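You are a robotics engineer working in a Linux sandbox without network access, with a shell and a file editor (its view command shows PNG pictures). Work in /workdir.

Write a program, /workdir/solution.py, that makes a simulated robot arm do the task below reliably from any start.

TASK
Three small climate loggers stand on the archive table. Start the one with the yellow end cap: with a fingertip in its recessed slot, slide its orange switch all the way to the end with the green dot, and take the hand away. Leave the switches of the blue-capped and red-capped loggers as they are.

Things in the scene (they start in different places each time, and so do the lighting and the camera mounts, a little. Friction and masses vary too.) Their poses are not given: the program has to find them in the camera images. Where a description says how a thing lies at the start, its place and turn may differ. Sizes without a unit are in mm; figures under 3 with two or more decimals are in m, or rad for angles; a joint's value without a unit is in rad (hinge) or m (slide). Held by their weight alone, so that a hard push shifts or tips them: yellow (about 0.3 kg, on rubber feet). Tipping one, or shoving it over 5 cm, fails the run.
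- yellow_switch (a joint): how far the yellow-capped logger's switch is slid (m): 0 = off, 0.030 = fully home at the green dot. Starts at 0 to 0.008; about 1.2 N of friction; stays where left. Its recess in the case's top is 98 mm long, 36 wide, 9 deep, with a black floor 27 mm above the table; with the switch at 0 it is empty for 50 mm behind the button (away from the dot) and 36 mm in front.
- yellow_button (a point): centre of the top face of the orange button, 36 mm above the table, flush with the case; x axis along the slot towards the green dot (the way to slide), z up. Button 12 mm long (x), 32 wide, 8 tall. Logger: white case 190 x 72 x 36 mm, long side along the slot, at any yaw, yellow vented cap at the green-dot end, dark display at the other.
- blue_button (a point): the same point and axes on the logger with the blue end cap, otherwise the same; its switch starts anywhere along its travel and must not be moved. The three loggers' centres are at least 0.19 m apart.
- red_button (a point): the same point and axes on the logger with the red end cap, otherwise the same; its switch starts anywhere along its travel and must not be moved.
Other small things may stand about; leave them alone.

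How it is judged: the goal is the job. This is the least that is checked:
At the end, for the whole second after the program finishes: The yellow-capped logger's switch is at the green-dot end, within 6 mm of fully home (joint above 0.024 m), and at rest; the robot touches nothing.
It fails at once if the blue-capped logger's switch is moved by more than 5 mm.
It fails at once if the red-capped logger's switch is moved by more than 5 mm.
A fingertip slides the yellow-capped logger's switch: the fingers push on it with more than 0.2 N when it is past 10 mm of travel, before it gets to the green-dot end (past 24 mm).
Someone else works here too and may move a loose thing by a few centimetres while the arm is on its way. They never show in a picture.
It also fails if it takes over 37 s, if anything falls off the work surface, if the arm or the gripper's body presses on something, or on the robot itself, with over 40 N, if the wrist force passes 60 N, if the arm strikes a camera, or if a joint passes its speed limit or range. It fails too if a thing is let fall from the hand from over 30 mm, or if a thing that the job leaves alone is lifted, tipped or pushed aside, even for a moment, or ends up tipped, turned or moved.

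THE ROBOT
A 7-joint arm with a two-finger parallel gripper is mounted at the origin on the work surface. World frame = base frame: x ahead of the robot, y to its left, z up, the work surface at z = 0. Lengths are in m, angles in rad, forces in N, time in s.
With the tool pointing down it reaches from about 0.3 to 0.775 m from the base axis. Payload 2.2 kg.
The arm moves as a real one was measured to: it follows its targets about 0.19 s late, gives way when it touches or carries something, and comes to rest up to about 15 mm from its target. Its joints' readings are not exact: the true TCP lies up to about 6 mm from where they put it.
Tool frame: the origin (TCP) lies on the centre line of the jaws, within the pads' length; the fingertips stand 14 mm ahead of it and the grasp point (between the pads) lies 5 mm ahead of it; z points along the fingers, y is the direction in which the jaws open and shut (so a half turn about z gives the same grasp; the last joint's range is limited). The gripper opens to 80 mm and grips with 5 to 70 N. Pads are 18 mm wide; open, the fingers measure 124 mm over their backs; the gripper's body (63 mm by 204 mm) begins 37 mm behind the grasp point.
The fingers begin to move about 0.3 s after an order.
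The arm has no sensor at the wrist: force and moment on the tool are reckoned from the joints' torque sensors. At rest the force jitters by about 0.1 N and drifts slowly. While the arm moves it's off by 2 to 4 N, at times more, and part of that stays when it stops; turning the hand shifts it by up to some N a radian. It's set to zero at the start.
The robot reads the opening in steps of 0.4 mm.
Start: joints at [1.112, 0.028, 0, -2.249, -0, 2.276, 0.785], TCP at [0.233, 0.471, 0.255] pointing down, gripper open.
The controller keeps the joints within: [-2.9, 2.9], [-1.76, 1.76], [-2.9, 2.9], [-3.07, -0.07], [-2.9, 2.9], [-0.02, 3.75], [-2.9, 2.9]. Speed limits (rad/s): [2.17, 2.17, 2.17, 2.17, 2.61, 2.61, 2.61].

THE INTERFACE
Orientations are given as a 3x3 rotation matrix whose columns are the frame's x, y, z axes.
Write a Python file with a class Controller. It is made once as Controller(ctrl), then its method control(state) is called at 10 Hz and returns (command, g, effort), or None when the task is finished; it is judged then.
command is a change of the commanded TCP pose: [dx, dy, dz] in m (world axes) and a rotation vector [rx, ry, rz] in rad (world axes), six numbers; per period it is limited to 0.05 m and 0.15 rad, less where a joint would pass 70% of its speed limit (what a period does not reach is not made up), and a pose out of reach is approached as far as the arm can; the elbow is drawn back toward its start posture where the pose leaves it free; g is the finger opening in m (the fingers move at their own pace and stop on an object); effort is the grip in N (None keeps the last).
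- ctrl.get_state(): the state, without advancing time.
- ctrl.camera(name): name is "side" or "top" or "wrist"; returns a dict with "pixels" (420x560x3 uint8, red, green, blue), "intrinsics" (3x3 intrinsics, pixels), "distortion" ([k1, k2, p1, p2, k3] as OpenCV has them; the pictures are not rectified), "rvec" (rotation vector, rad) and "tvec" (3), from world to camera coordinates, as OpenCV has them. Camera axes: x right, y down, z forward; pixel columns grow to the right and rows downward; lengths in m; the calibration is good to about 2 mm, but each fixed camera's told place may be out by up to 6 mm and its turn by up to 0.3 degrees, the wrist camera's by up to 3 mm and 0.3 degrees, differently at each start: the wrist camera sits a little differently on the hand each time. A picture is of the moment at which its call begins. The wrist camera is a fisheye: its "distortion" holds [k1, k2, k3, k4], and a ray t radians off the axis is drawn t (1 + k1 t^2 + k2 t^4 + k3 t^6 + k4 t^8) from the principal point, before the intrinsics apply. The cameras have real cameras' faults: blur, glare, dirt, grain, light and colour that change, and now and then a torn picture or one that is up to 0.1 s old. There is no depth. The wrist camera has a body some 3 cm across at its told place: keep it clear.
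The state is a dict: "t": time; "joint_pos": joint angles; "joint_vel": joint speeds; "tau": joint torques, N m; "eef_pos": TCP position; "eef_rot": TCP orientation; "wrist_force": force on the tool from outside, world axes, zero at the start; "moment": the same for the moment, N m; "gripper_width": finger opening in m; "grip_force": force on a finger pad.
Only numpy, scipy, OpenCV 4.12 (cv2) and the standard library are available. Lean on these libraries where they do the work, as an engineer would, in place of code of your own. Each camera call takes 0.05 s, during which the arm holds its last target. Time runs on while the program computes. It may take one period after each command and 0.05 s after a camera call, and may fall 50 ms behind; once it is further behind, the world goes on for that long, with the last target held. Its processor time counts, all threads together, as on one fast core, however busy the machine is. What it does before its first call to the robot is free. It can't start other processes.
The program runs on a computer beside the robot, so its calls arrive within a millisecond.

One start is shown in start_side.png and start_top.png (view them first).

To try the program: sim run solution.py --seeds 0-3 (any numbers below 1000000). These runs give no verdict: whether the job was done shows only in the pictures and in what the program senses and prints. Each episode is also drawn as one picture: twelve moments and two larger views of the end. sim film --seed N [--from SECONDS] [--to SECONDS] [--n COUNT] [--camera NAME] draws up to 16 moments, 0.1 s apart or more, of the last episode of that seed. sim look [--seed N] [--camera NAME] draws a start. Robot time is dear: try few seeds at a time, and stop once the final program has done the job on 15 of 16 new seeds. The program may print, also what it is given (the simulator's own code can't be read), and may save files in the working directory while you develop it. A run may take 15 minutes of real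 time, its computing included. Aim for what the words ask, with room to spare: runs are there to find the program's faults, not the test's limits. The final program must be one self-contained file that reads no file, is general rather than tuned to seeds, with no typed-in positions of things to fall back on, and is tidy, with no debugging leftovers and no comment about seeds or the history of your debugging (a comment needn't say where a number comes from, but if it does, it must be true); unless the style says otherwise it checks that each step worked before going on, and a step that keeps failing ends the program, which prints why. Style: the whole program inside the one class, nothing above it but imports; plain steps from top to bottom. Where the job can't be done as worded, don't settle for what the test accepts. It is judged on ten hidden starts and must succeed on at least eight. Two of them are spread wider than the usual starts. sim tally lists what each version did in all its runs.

```bash
cd /workdir; ls -la; sim --help; nproc; python3 -V
```

View /workdir/start_side.png

View /workdir/start_top.png

```text
total 668
drwxr-xr-x  3 agent agent   4096 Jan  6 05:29 .
drwxr-xr-x 23 root  root    4096 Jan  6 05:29 ..
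drwxr-xr-x  2 agent agent   4096 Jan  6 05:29 pics
-rw-r--r--  1 agent agent 400952 Jan  1  1970 start_side.png
-rw-r--r--  1 agent agent 266868 Jan  1  1970 start_top.png
usage: sim [-h] {run,look,film,tally} ...

positional arguments:
  {run,look,film,tally}

options:
  -h, --help            show this help message and exit
4
Python 3.13.15
```

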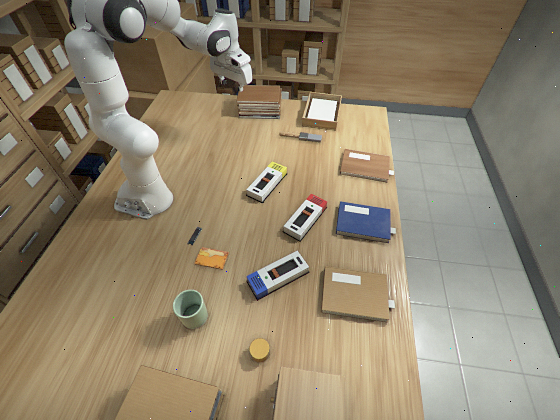

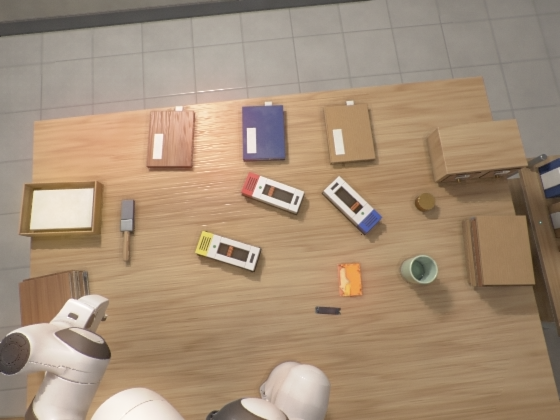

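```bash
cd /workdir; for c in run look film tally; do sim $c --help; done; for s in 1 2 3 4 5 6; do sim look --seed $s --camera top; done; sim look --seed 1 --camera wrist; ls pics
```

```text
usage: sim run [-h] [--seeds SEEDS] [--film] program

positional arguments:
  program

options:
  -h, --help     show this help message and exit
  --seeds SEEDS
  --film
usage: sim look [-h] [--seed SEED] [--camera CAMERA]

options:
  -h, --help       show this help message and exit
  --seed SEED
  --camera CAMERA
usage: sim film [-h] [--seed SEED] [--from START] [--to STOP] [--n N]
                [--camera CAMERA]

options:
  -h, --help       show this help message and exit
  --seed SEED
  --from START
  --to STOP
  --n N
  --camera CAMERA
usage: sim tally [-h] [program]

positional arguments:
  program

options:
  -h, --help  show this help message and exit
picture: /workdir/pics/look_1.png
picture: /workdir/pics/look_2.png
picture: /workdir/pics/look_3.png
picture: /workdir/pics/look_4.png
picture: /workdir/pics/look_5.png
picture: /workdir/pics/look_6.png
picture: /workdir/pics/look_7.png
look_1.png
look_2.png
look_3.png
look_4.png
look_5.png
look_6.png
look_7.png
```

```bash
cd /workdir; python3 -c "
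import cv2,numpy as np
im=[cv2.imread(f'pics/look_{i}.png') for i in range(1,7)]
print(im[0].shape)
cv2.imwrite('m.png',np.vstack([np.hstack(im[:3]),np.hstack(im[3:])]))"
```

View /workdir/m.png

View /workdir/pics/look_7.png

```text
(420, 560, 3)
```

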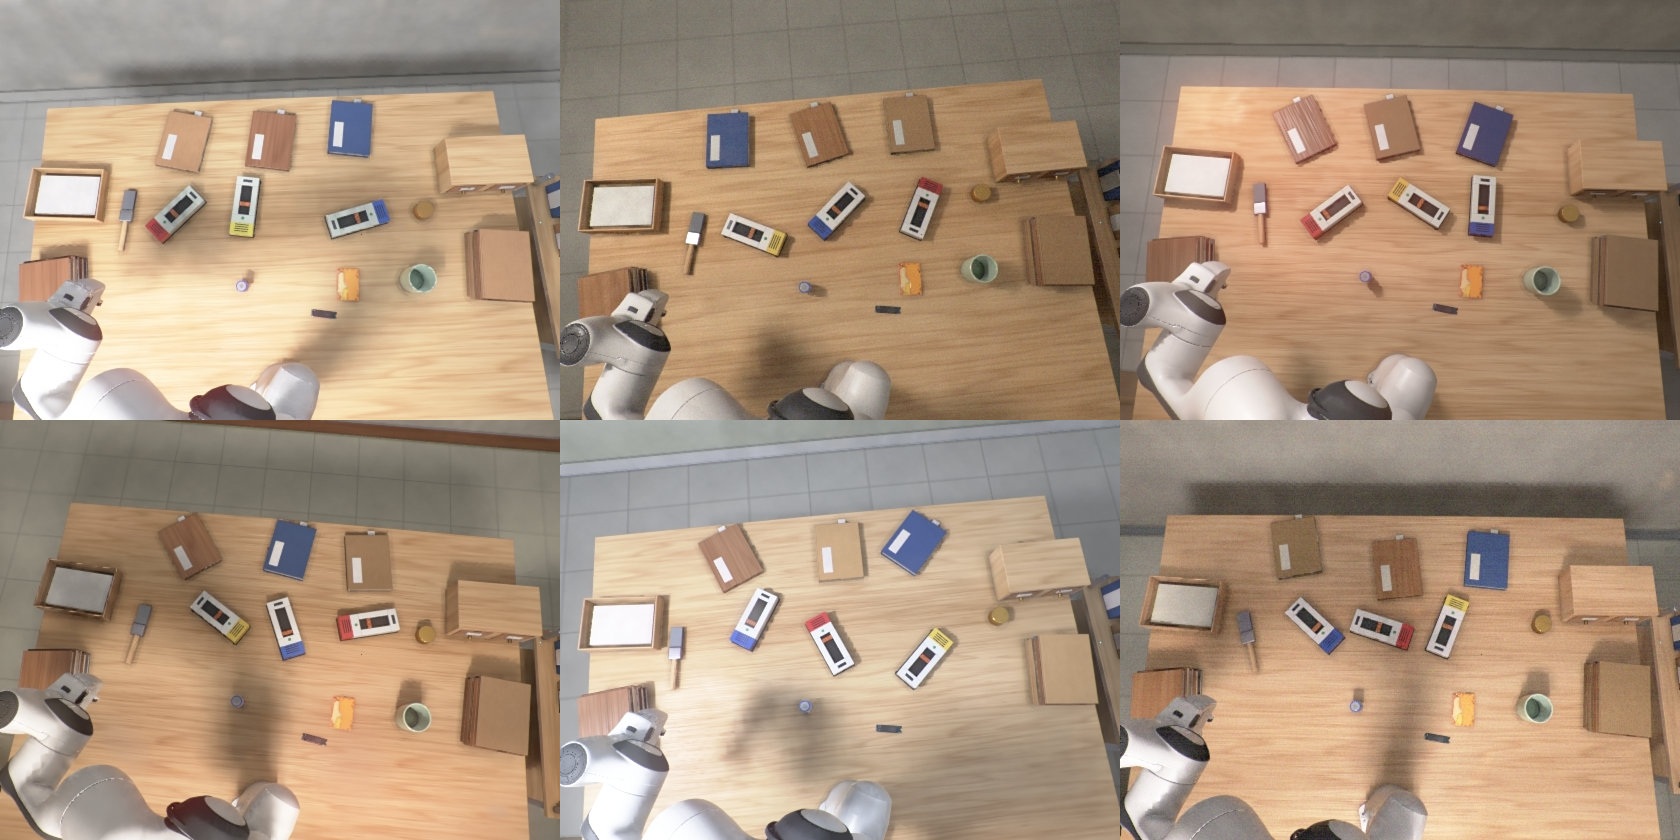

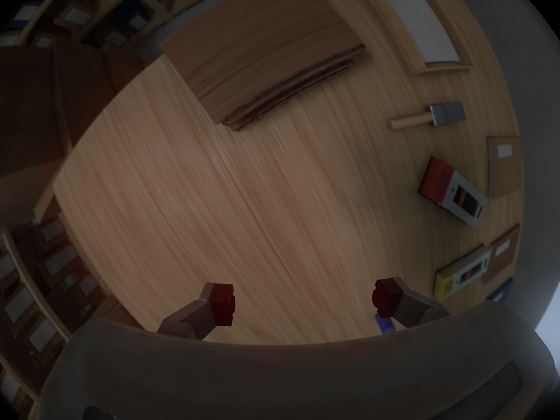

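```bash
cd /workdir; mkdir -p d; cat > grab.py <<'E'
import numpy as np, pickle, time
class Controller:
    def __init__(s,ctrl): s.c=ctrl
    def control(s,st):
        d={n:s.c.camera(n) for n in('top','side','wrist')}; d['st']=st
        pickle.dump(d,open(f'/workdir/d/g{time.time_ns()}.pk','wb'))
        np.set_printoptions(precision=4,suppress=True)
        import cv2
        print(st)
        for n in('top','side','wrist'):
            c=d[n];R=cv2.Rodrigues(np.array(c['rvec']))[0];p=-R.T@c['tvec']
            print(n,c['intrinsics'],c['distortion'],p)
        print(st['eef_rot'].T@(p-st['eef_pos']), st['eef_rot'].T@R.T)
        return None
E
time sim run grab.py --seeds 1-2; ls d
```

```text
seed 1: ran (1.45 s)
  peaks (forces smoothed over 0.04 s; joint_speed as a share of its limit): {'wrist_N': 0.05, 'joint_speed': 0.0}
  printed:
    {'t': 0.0, 'joint_pos': array([ 1.1119,  0.0284,  0.0001, -2.2491,  0.    ,  2.2764,  0.7854]), 'joint_vel': array([-0.0033,  0.0011,  0.004 ,  0.0034,  0.0021,  0.0031,  0.0017]), 'tau': array([ -0.0071, -29.2045,   0.028 ,  21.0458,   0.4816,   2.3066,
             0.0738]), 'eef_pos': array([0.2324, 0.4706, 0.2542]), 'eef_rot': array([[ 0.4429,  0.8966, -0.0005],
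           [ 0.8966, -0.4429, -0.0009],
           [-0.001 , -0.    , -1.    ]]), 'wrist_force': array([0., 0., 0.]), 'moment': array([ 0.0027, -0.0062,  0.0018]), 'grip_force': 0.0, 'gripper_width': 0.080496}
    top [[378.2362   0.     281.32  ]
     [  0.     377.8512 210.3925]
     [  0.       0.       1.    ]] [-0.0533  0.0613  0.0001  0.0002 -0.0203] [ 0.262  -0.0145  1.2087]
    side [[320.4075   0.     281.2413]
     [  0.     320.4513 205.6675]
     [  0.       0.       1.    ]] [-0.033   0.0374  0.0003 -0.0001 -0.013 ] [ 0.6292 -0.7553  0.9381]
    wrist [[215.39     0.     273.746 ]
     [  0.     215.411  220.9415]
     [  0.       0.       1.    ]] [-0.0232  0.0018 -0.0002 -0.0006] [0.2482 0.5452 0.332 ]
    [ 0.0738 -0.0189 -0.0778] [[-0.0002 -0.9399 -0.3414]
     [ 1.     -0.0006  0.0009]
     [-0.0011 -0.3414  0.9399]]
seed 2: ran (1.45 s)
  peaks (forces smoothed over 0.04 s; joint_speed as a share of its limit): {'wrist_N': 0.05, 'joint_speed': 0.0}
  printed:
    {'t': 0.0, 'joint_pos': array([ 1.112 ,  0.0284,  0.0001, -2.2491, -0.    ,  2.2765,  0.7854]), 'joint_vel': array([ 0.0024,  0.0026,  0.0022, -0.0027,  0.0016,  0.0012,  0.0006]), 'tau': array([ -0.0077, -29.208 ,   0.0222,  21.0411,   0.4792,   2.3054,
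             0.0696]), 'eef_pos': array([0.2324, 0.4706, 0.2543]), 'eef_rot': array([[ 0.4428,  0.8966, -0.0004],
           [ 0.8966, -0.4428, -0.0009],
           [-0.001 ,  0.    , -1.    ]]), 'wrist_force': array([0., 0., 0.]), 'moment': array([ 0.0007,  0.0036, -0.0019]), 'grip_force': 0.0, 'gripper_width': 0.080496}
    top [[378.2362   0.     281.32  ]
     [  0.     377.8512 210.3925]
     [  0.       0.       1.    ]] [-0.0533  0.0613  0.0001  0.0002 -0.0203] [0.2734 0.0024 1.214 ]
    side [[320.4075   0.     281.2413]
     [  0.     320.4513 205.6675]
     [  0.       0.       1.    ]] [-0.033   0.0374  0.0003 -0.0001 -0.013 ] [ 0.6254 -0.7514  0.9599]
    wrist [[215.39     0.     273.746 ]
     [  0.     215.411  220.9415]
     [  0.       0.       1.    ]] [-0.0232  0.0018 -0.0002 -0.0006] [0.2482 0.5452 0.332 ]
    [ 0.0738 -0.0188 -0.0778] [[-0.0003 -0.9399 -0.3415]
     [ 1.     -0.0006  0.0009]
     [-0.0011 -0.3415  0.9399]]
2 run
g1799213411547574894.pk
g1799213411621201626.pk

real	0m2.897s
user	0m0.026s
sys	0m0.004s
```

```bash
cd /workdir; cat > v.py <<'E'
import pickle,glob,cv2,numpy as np
out=[]
for f in sorted(glob.glob('d/g*.pk')):
    d=pickle.load(open(f,'rb'))
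    row=[]
    for n in ('top','side'):
        c=d[n]
        xs=np.arange(.85,.25,-.0012);ys=np.arange(.5,-.5,-.0012)
        Y,X=np.meshgrid(ys,xs);P=np.stack([X,Y,0*X+.036],-1).reshape(-1,3)
        uv=cv2.projectPoints(P,np.array(c['rvec']),np.array(c['tvec']),np.array(c['intrinsics']),np.array(c['distortion']))[0].reshape(*X.shape,2).astype('f4')
        row.append(cv2.remap(c['pixels'],uv,None,cv2.INTER_CUBIC)[...,::-1])
    out.append(np.hstack(row))
cv2.imwrite('m.png',np.vstack(out))
E
python3 v.py
```

View /workdir/m.png

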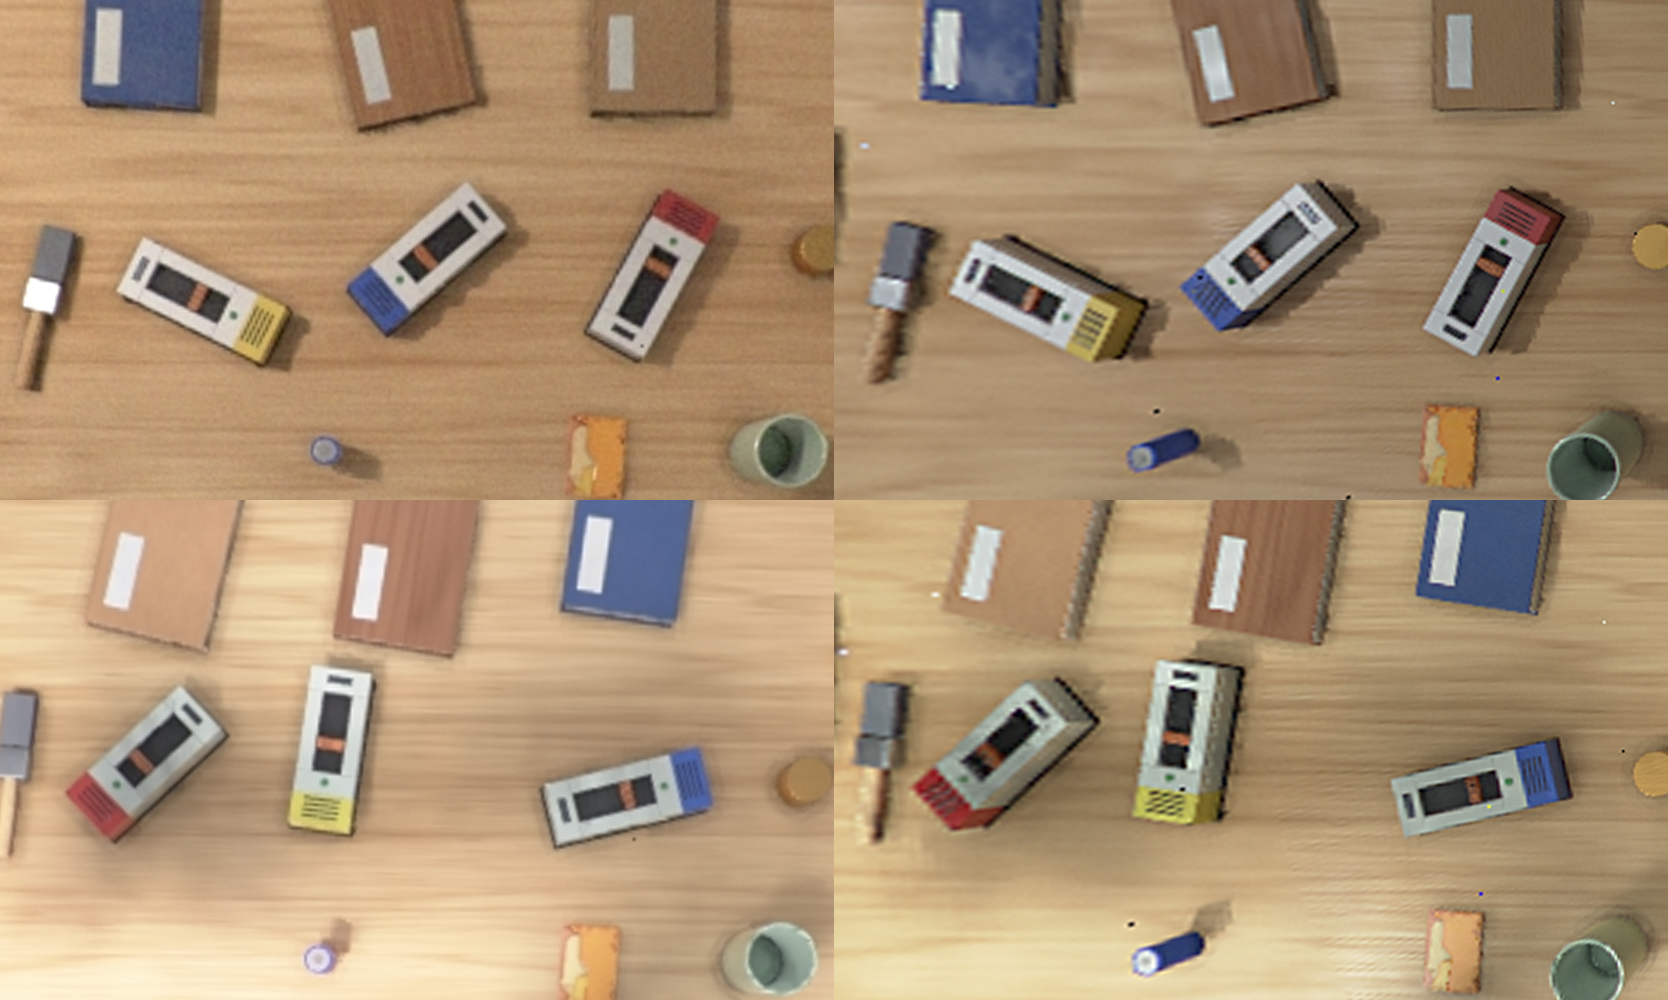

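```bash
cd /workdir; cat > probe.py <<'E'
import numpy as np, pickle, time
from scipy.spatial.transform import Rotation as Ro
np.set_printoptions(precision=4,suppress=True,linewidth=200)
class Controller:
    def __init__(s,ctrl): s.c=ctrl; s.g=s.run(); s.log=[]; s.pics=[]
    def control(s,st):
        s.st=st
        try: u=next(s.g)
        except StopIteration:
            pickle.dump((s.log,s.pics),open('/workdir/d/probe.pk','wb')); return None
        s.log.append((st,s.p.copy()))
        return u,0.0,20
    def mv(s,p,yaw,T,w=5):
        p0=s.p.copy();y0=s.y;n=int(T*10)
        for i in range(1,n+1):
            a=i/n;a=a*a*(3-2*a)
            q=p0+(p-p0)*a;y=y0+(yaw-y0)*a
            u=np.r_[q-s.p,0,0,y-s.y];s.p=q;s.y=y
            yield u
        for i in range(w): yield np.zeros(6)
        print(round(s.st['t'],1),s.st['eef_pos'],s.st['eef_pos']-s.p,Ro.from_matrix(s.st['eef_rot']@np.diag([1,-1,-1])).as_euler('xyz'),s.st['wrist_force'])
    def pic(s): s.pics.append((s.c.get_state(),s.c.camera('wrist')))
    def run(s):
        s.p=s.st['eef_pos'].copy();R=s.st['eef_rot'];s.y=np.arctan2(R[1,0],R[0,0])
        yaw=np.radians(170);e=np.array([np.cos(yaw),np.sin(yaw),0]);c=np.array([.572,.1,0])-.026*e
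        yield from s.mv(c+[0,0,.18],yaw,3,10); s.pic()
        yield from s.mv(c+[0,0,.12],yaw,1,10); s.pic()
        yield from s.mv(c+[0,0,.08],yaw,1,10); s.pic()
        for d in ([.002,0,0],[.002,0,0],[.002,0,0],[-.002,0,0],[-.002,0,0],[-.002,0,0],[0,.002,0],[0,.002,0],[0,.002,0],[0,-.002,0],[0,-.002,0],[0,-.002,0],[0,0,.002],[0,0,.002],[0,0,.002]):
            yield from s.mv(s.p+d,yaw,.1,7)
        s.pic()
        yield from s.mv(s.p+[0,0,-.02],yaw,1,10); s.pic()
E
sim run probe.py --seeds 1; python3 -c "
import pickle,cv2,numpy as np
l,p=pickle.load(open('d/probe.pk','rb'))
im=[c['pixels'][...,::-1] for s,c in p]
cv2.imwrite('m.png',cv2.resize(np.vstack([np.hstack(im[:2]),np.hstack([im[2],im[4]])]),None,fx=1.6,fy=1.6,interpolation=2))
for s,c in p:
    R=cv2.Rodrigues(np.array(c['rvec']))[0];q=-R.T@c['tvec'];print(s['eef_rot'].T@(q-s['eef_pos']),s['gripper_width'])
"
```

View /workdir/m.png

```text
seed 1: ran (23.55 s)
  peaks (forces smoothed over 0.04 s; joint_speed as a share of its limit): {'wrist_N': 0.58, 'joint_speed': 0.56}
  printed:
    4.0 [0.5946 0.0961 0.1777] [-0.003   0.0006 -0.0023] [-0.0058  0.0113  2.9524] [-0.0107  8.1884 -0.0205]
    6.0 [0.5916 0.0951 0.1192] [-0.006  -0.0004 -0.0008] [ 0.0015 -0.0174  2.9626] [0.3125 7.5906 1.9364]
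    8.1 [0.5913 0.0945 0.0807] [-0.0063 -0.001   0.0007] [ 0.0023 -0.0167  2.9703] [0.3185 6.4974 0.9079]
    8.9 [0.5932 0.0945 0.0812] [-0.0064 -0.001   0.0012] [ 0.0014 -0.014   2.9702] [-0.2966  6.5867  0.9645]
    9.8 [0.5955 0.0946 0.081 ] [-0.0061 -0.0009  0.001 ] [ 0.0007 -0.0116  2.9703] [-0.303   6.7852  1.4122]
    10.6 [0.5977 0.0946 0.0808] [-0.0059 -0.0009  0.0008] [ 0.0001 -0.0093  2.9703] [0.0896 6.4466 1.0605]
    11.3 [0.5977 0.095  0.0808] [-0.0039 -0.0005  0.0008] [ 0.     -0.0093  2.9704] [0.4531 6.2825 0.8885]
    12.2 [0.5976 0.0952 0.0808] [-0.002  -0.0003  0.0008] [ 0.0001 -0.0094  2.9702] [0.422  6.0659 0.7259]
    12.9 [0.5974 0.0954 0.0806] [-0.0002 -0.0001  0.0006] [ 0.0003 -0.0098  2.9701] [0.2818 6.2093 1.392 ]
    13.8 [0.5971 0.0972 0.0806] [-0.0005 -0.0003  0.0006] [-0.0005 -0.0101  2.9699] [0.5092 6.2276 1.4532]
    14.6 [0.5968 0.0988 0.0806] [-0.0008 -0.0006  0.0006] [-0.0012 -0.0104  2.9697] [0.5191 6.4786 1.2707]
    15.3 [0.5966 0.1005 0.0806] [-0.001  -0.001   0.0006] [-0.002  -0.0107  2.9695] [0.456  6.7015 1.1941]
    16.1 [0.5966 0.1003 0.0806] [-0.001   0.0009  0.0006] [-0.002  -0.0107  2.9693] [0.2705 6.7143 1.0659]
    16.9 [0.5969 0.0983 0.0806] [-0.0007  0.0008  0.0006] [-0.0018 -0.0105  2.9663] [-0.291   6.8961  1.1166]
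    17.8 [0.5972 0.0965 0.0806] [-0.0004  0.001   0.0006] [-0.0014 -0.0105  2.9638] [0.0108 7.4315 0.9478]
    18.6 [0.5972 0.0965 0.0806] [-0.0004  0.001  -0.0014] [-0.0013 -0.0104  2.9639] [-0.1191  7.5183  0.9759]
    19.4 [0.5972 0.0965 0.0806] [-0.0004  0.001  -0.0034] [-0.0013 -0.0104  2.964 ] [-0.0661  7.4283  0.9774]
    20.1 [0.5972 0.0965 0.0806] [-0.0004  0.001  -0.0054] [-0.0013 -0.0104  2.964 ] [-0.1756  7.213   0.9289]
    22.2 [0.5943 0.0959 0.0667] [-0.0033  0.0004  0.0007] [ 0.0019 -0.0176  2.964 ] [0.9126 6.4372 0.7157]
seed 1 drawn, picture: /workdir/pics/film_3_1.png
1 run
[ 0.07379417 -0.01888191 -0.07780976] 0.000387
[ 0.07379751 -0.0188486  -0.07783555] 0.000387
[ 0.07380102 -0.01886373 -0.07780758] 0.000387
[ 0.07379002 -0.0188914  -0.07782149] 0.000387
[ 0.07378718 -0.01892624 -0.07781354] 0.000387
```

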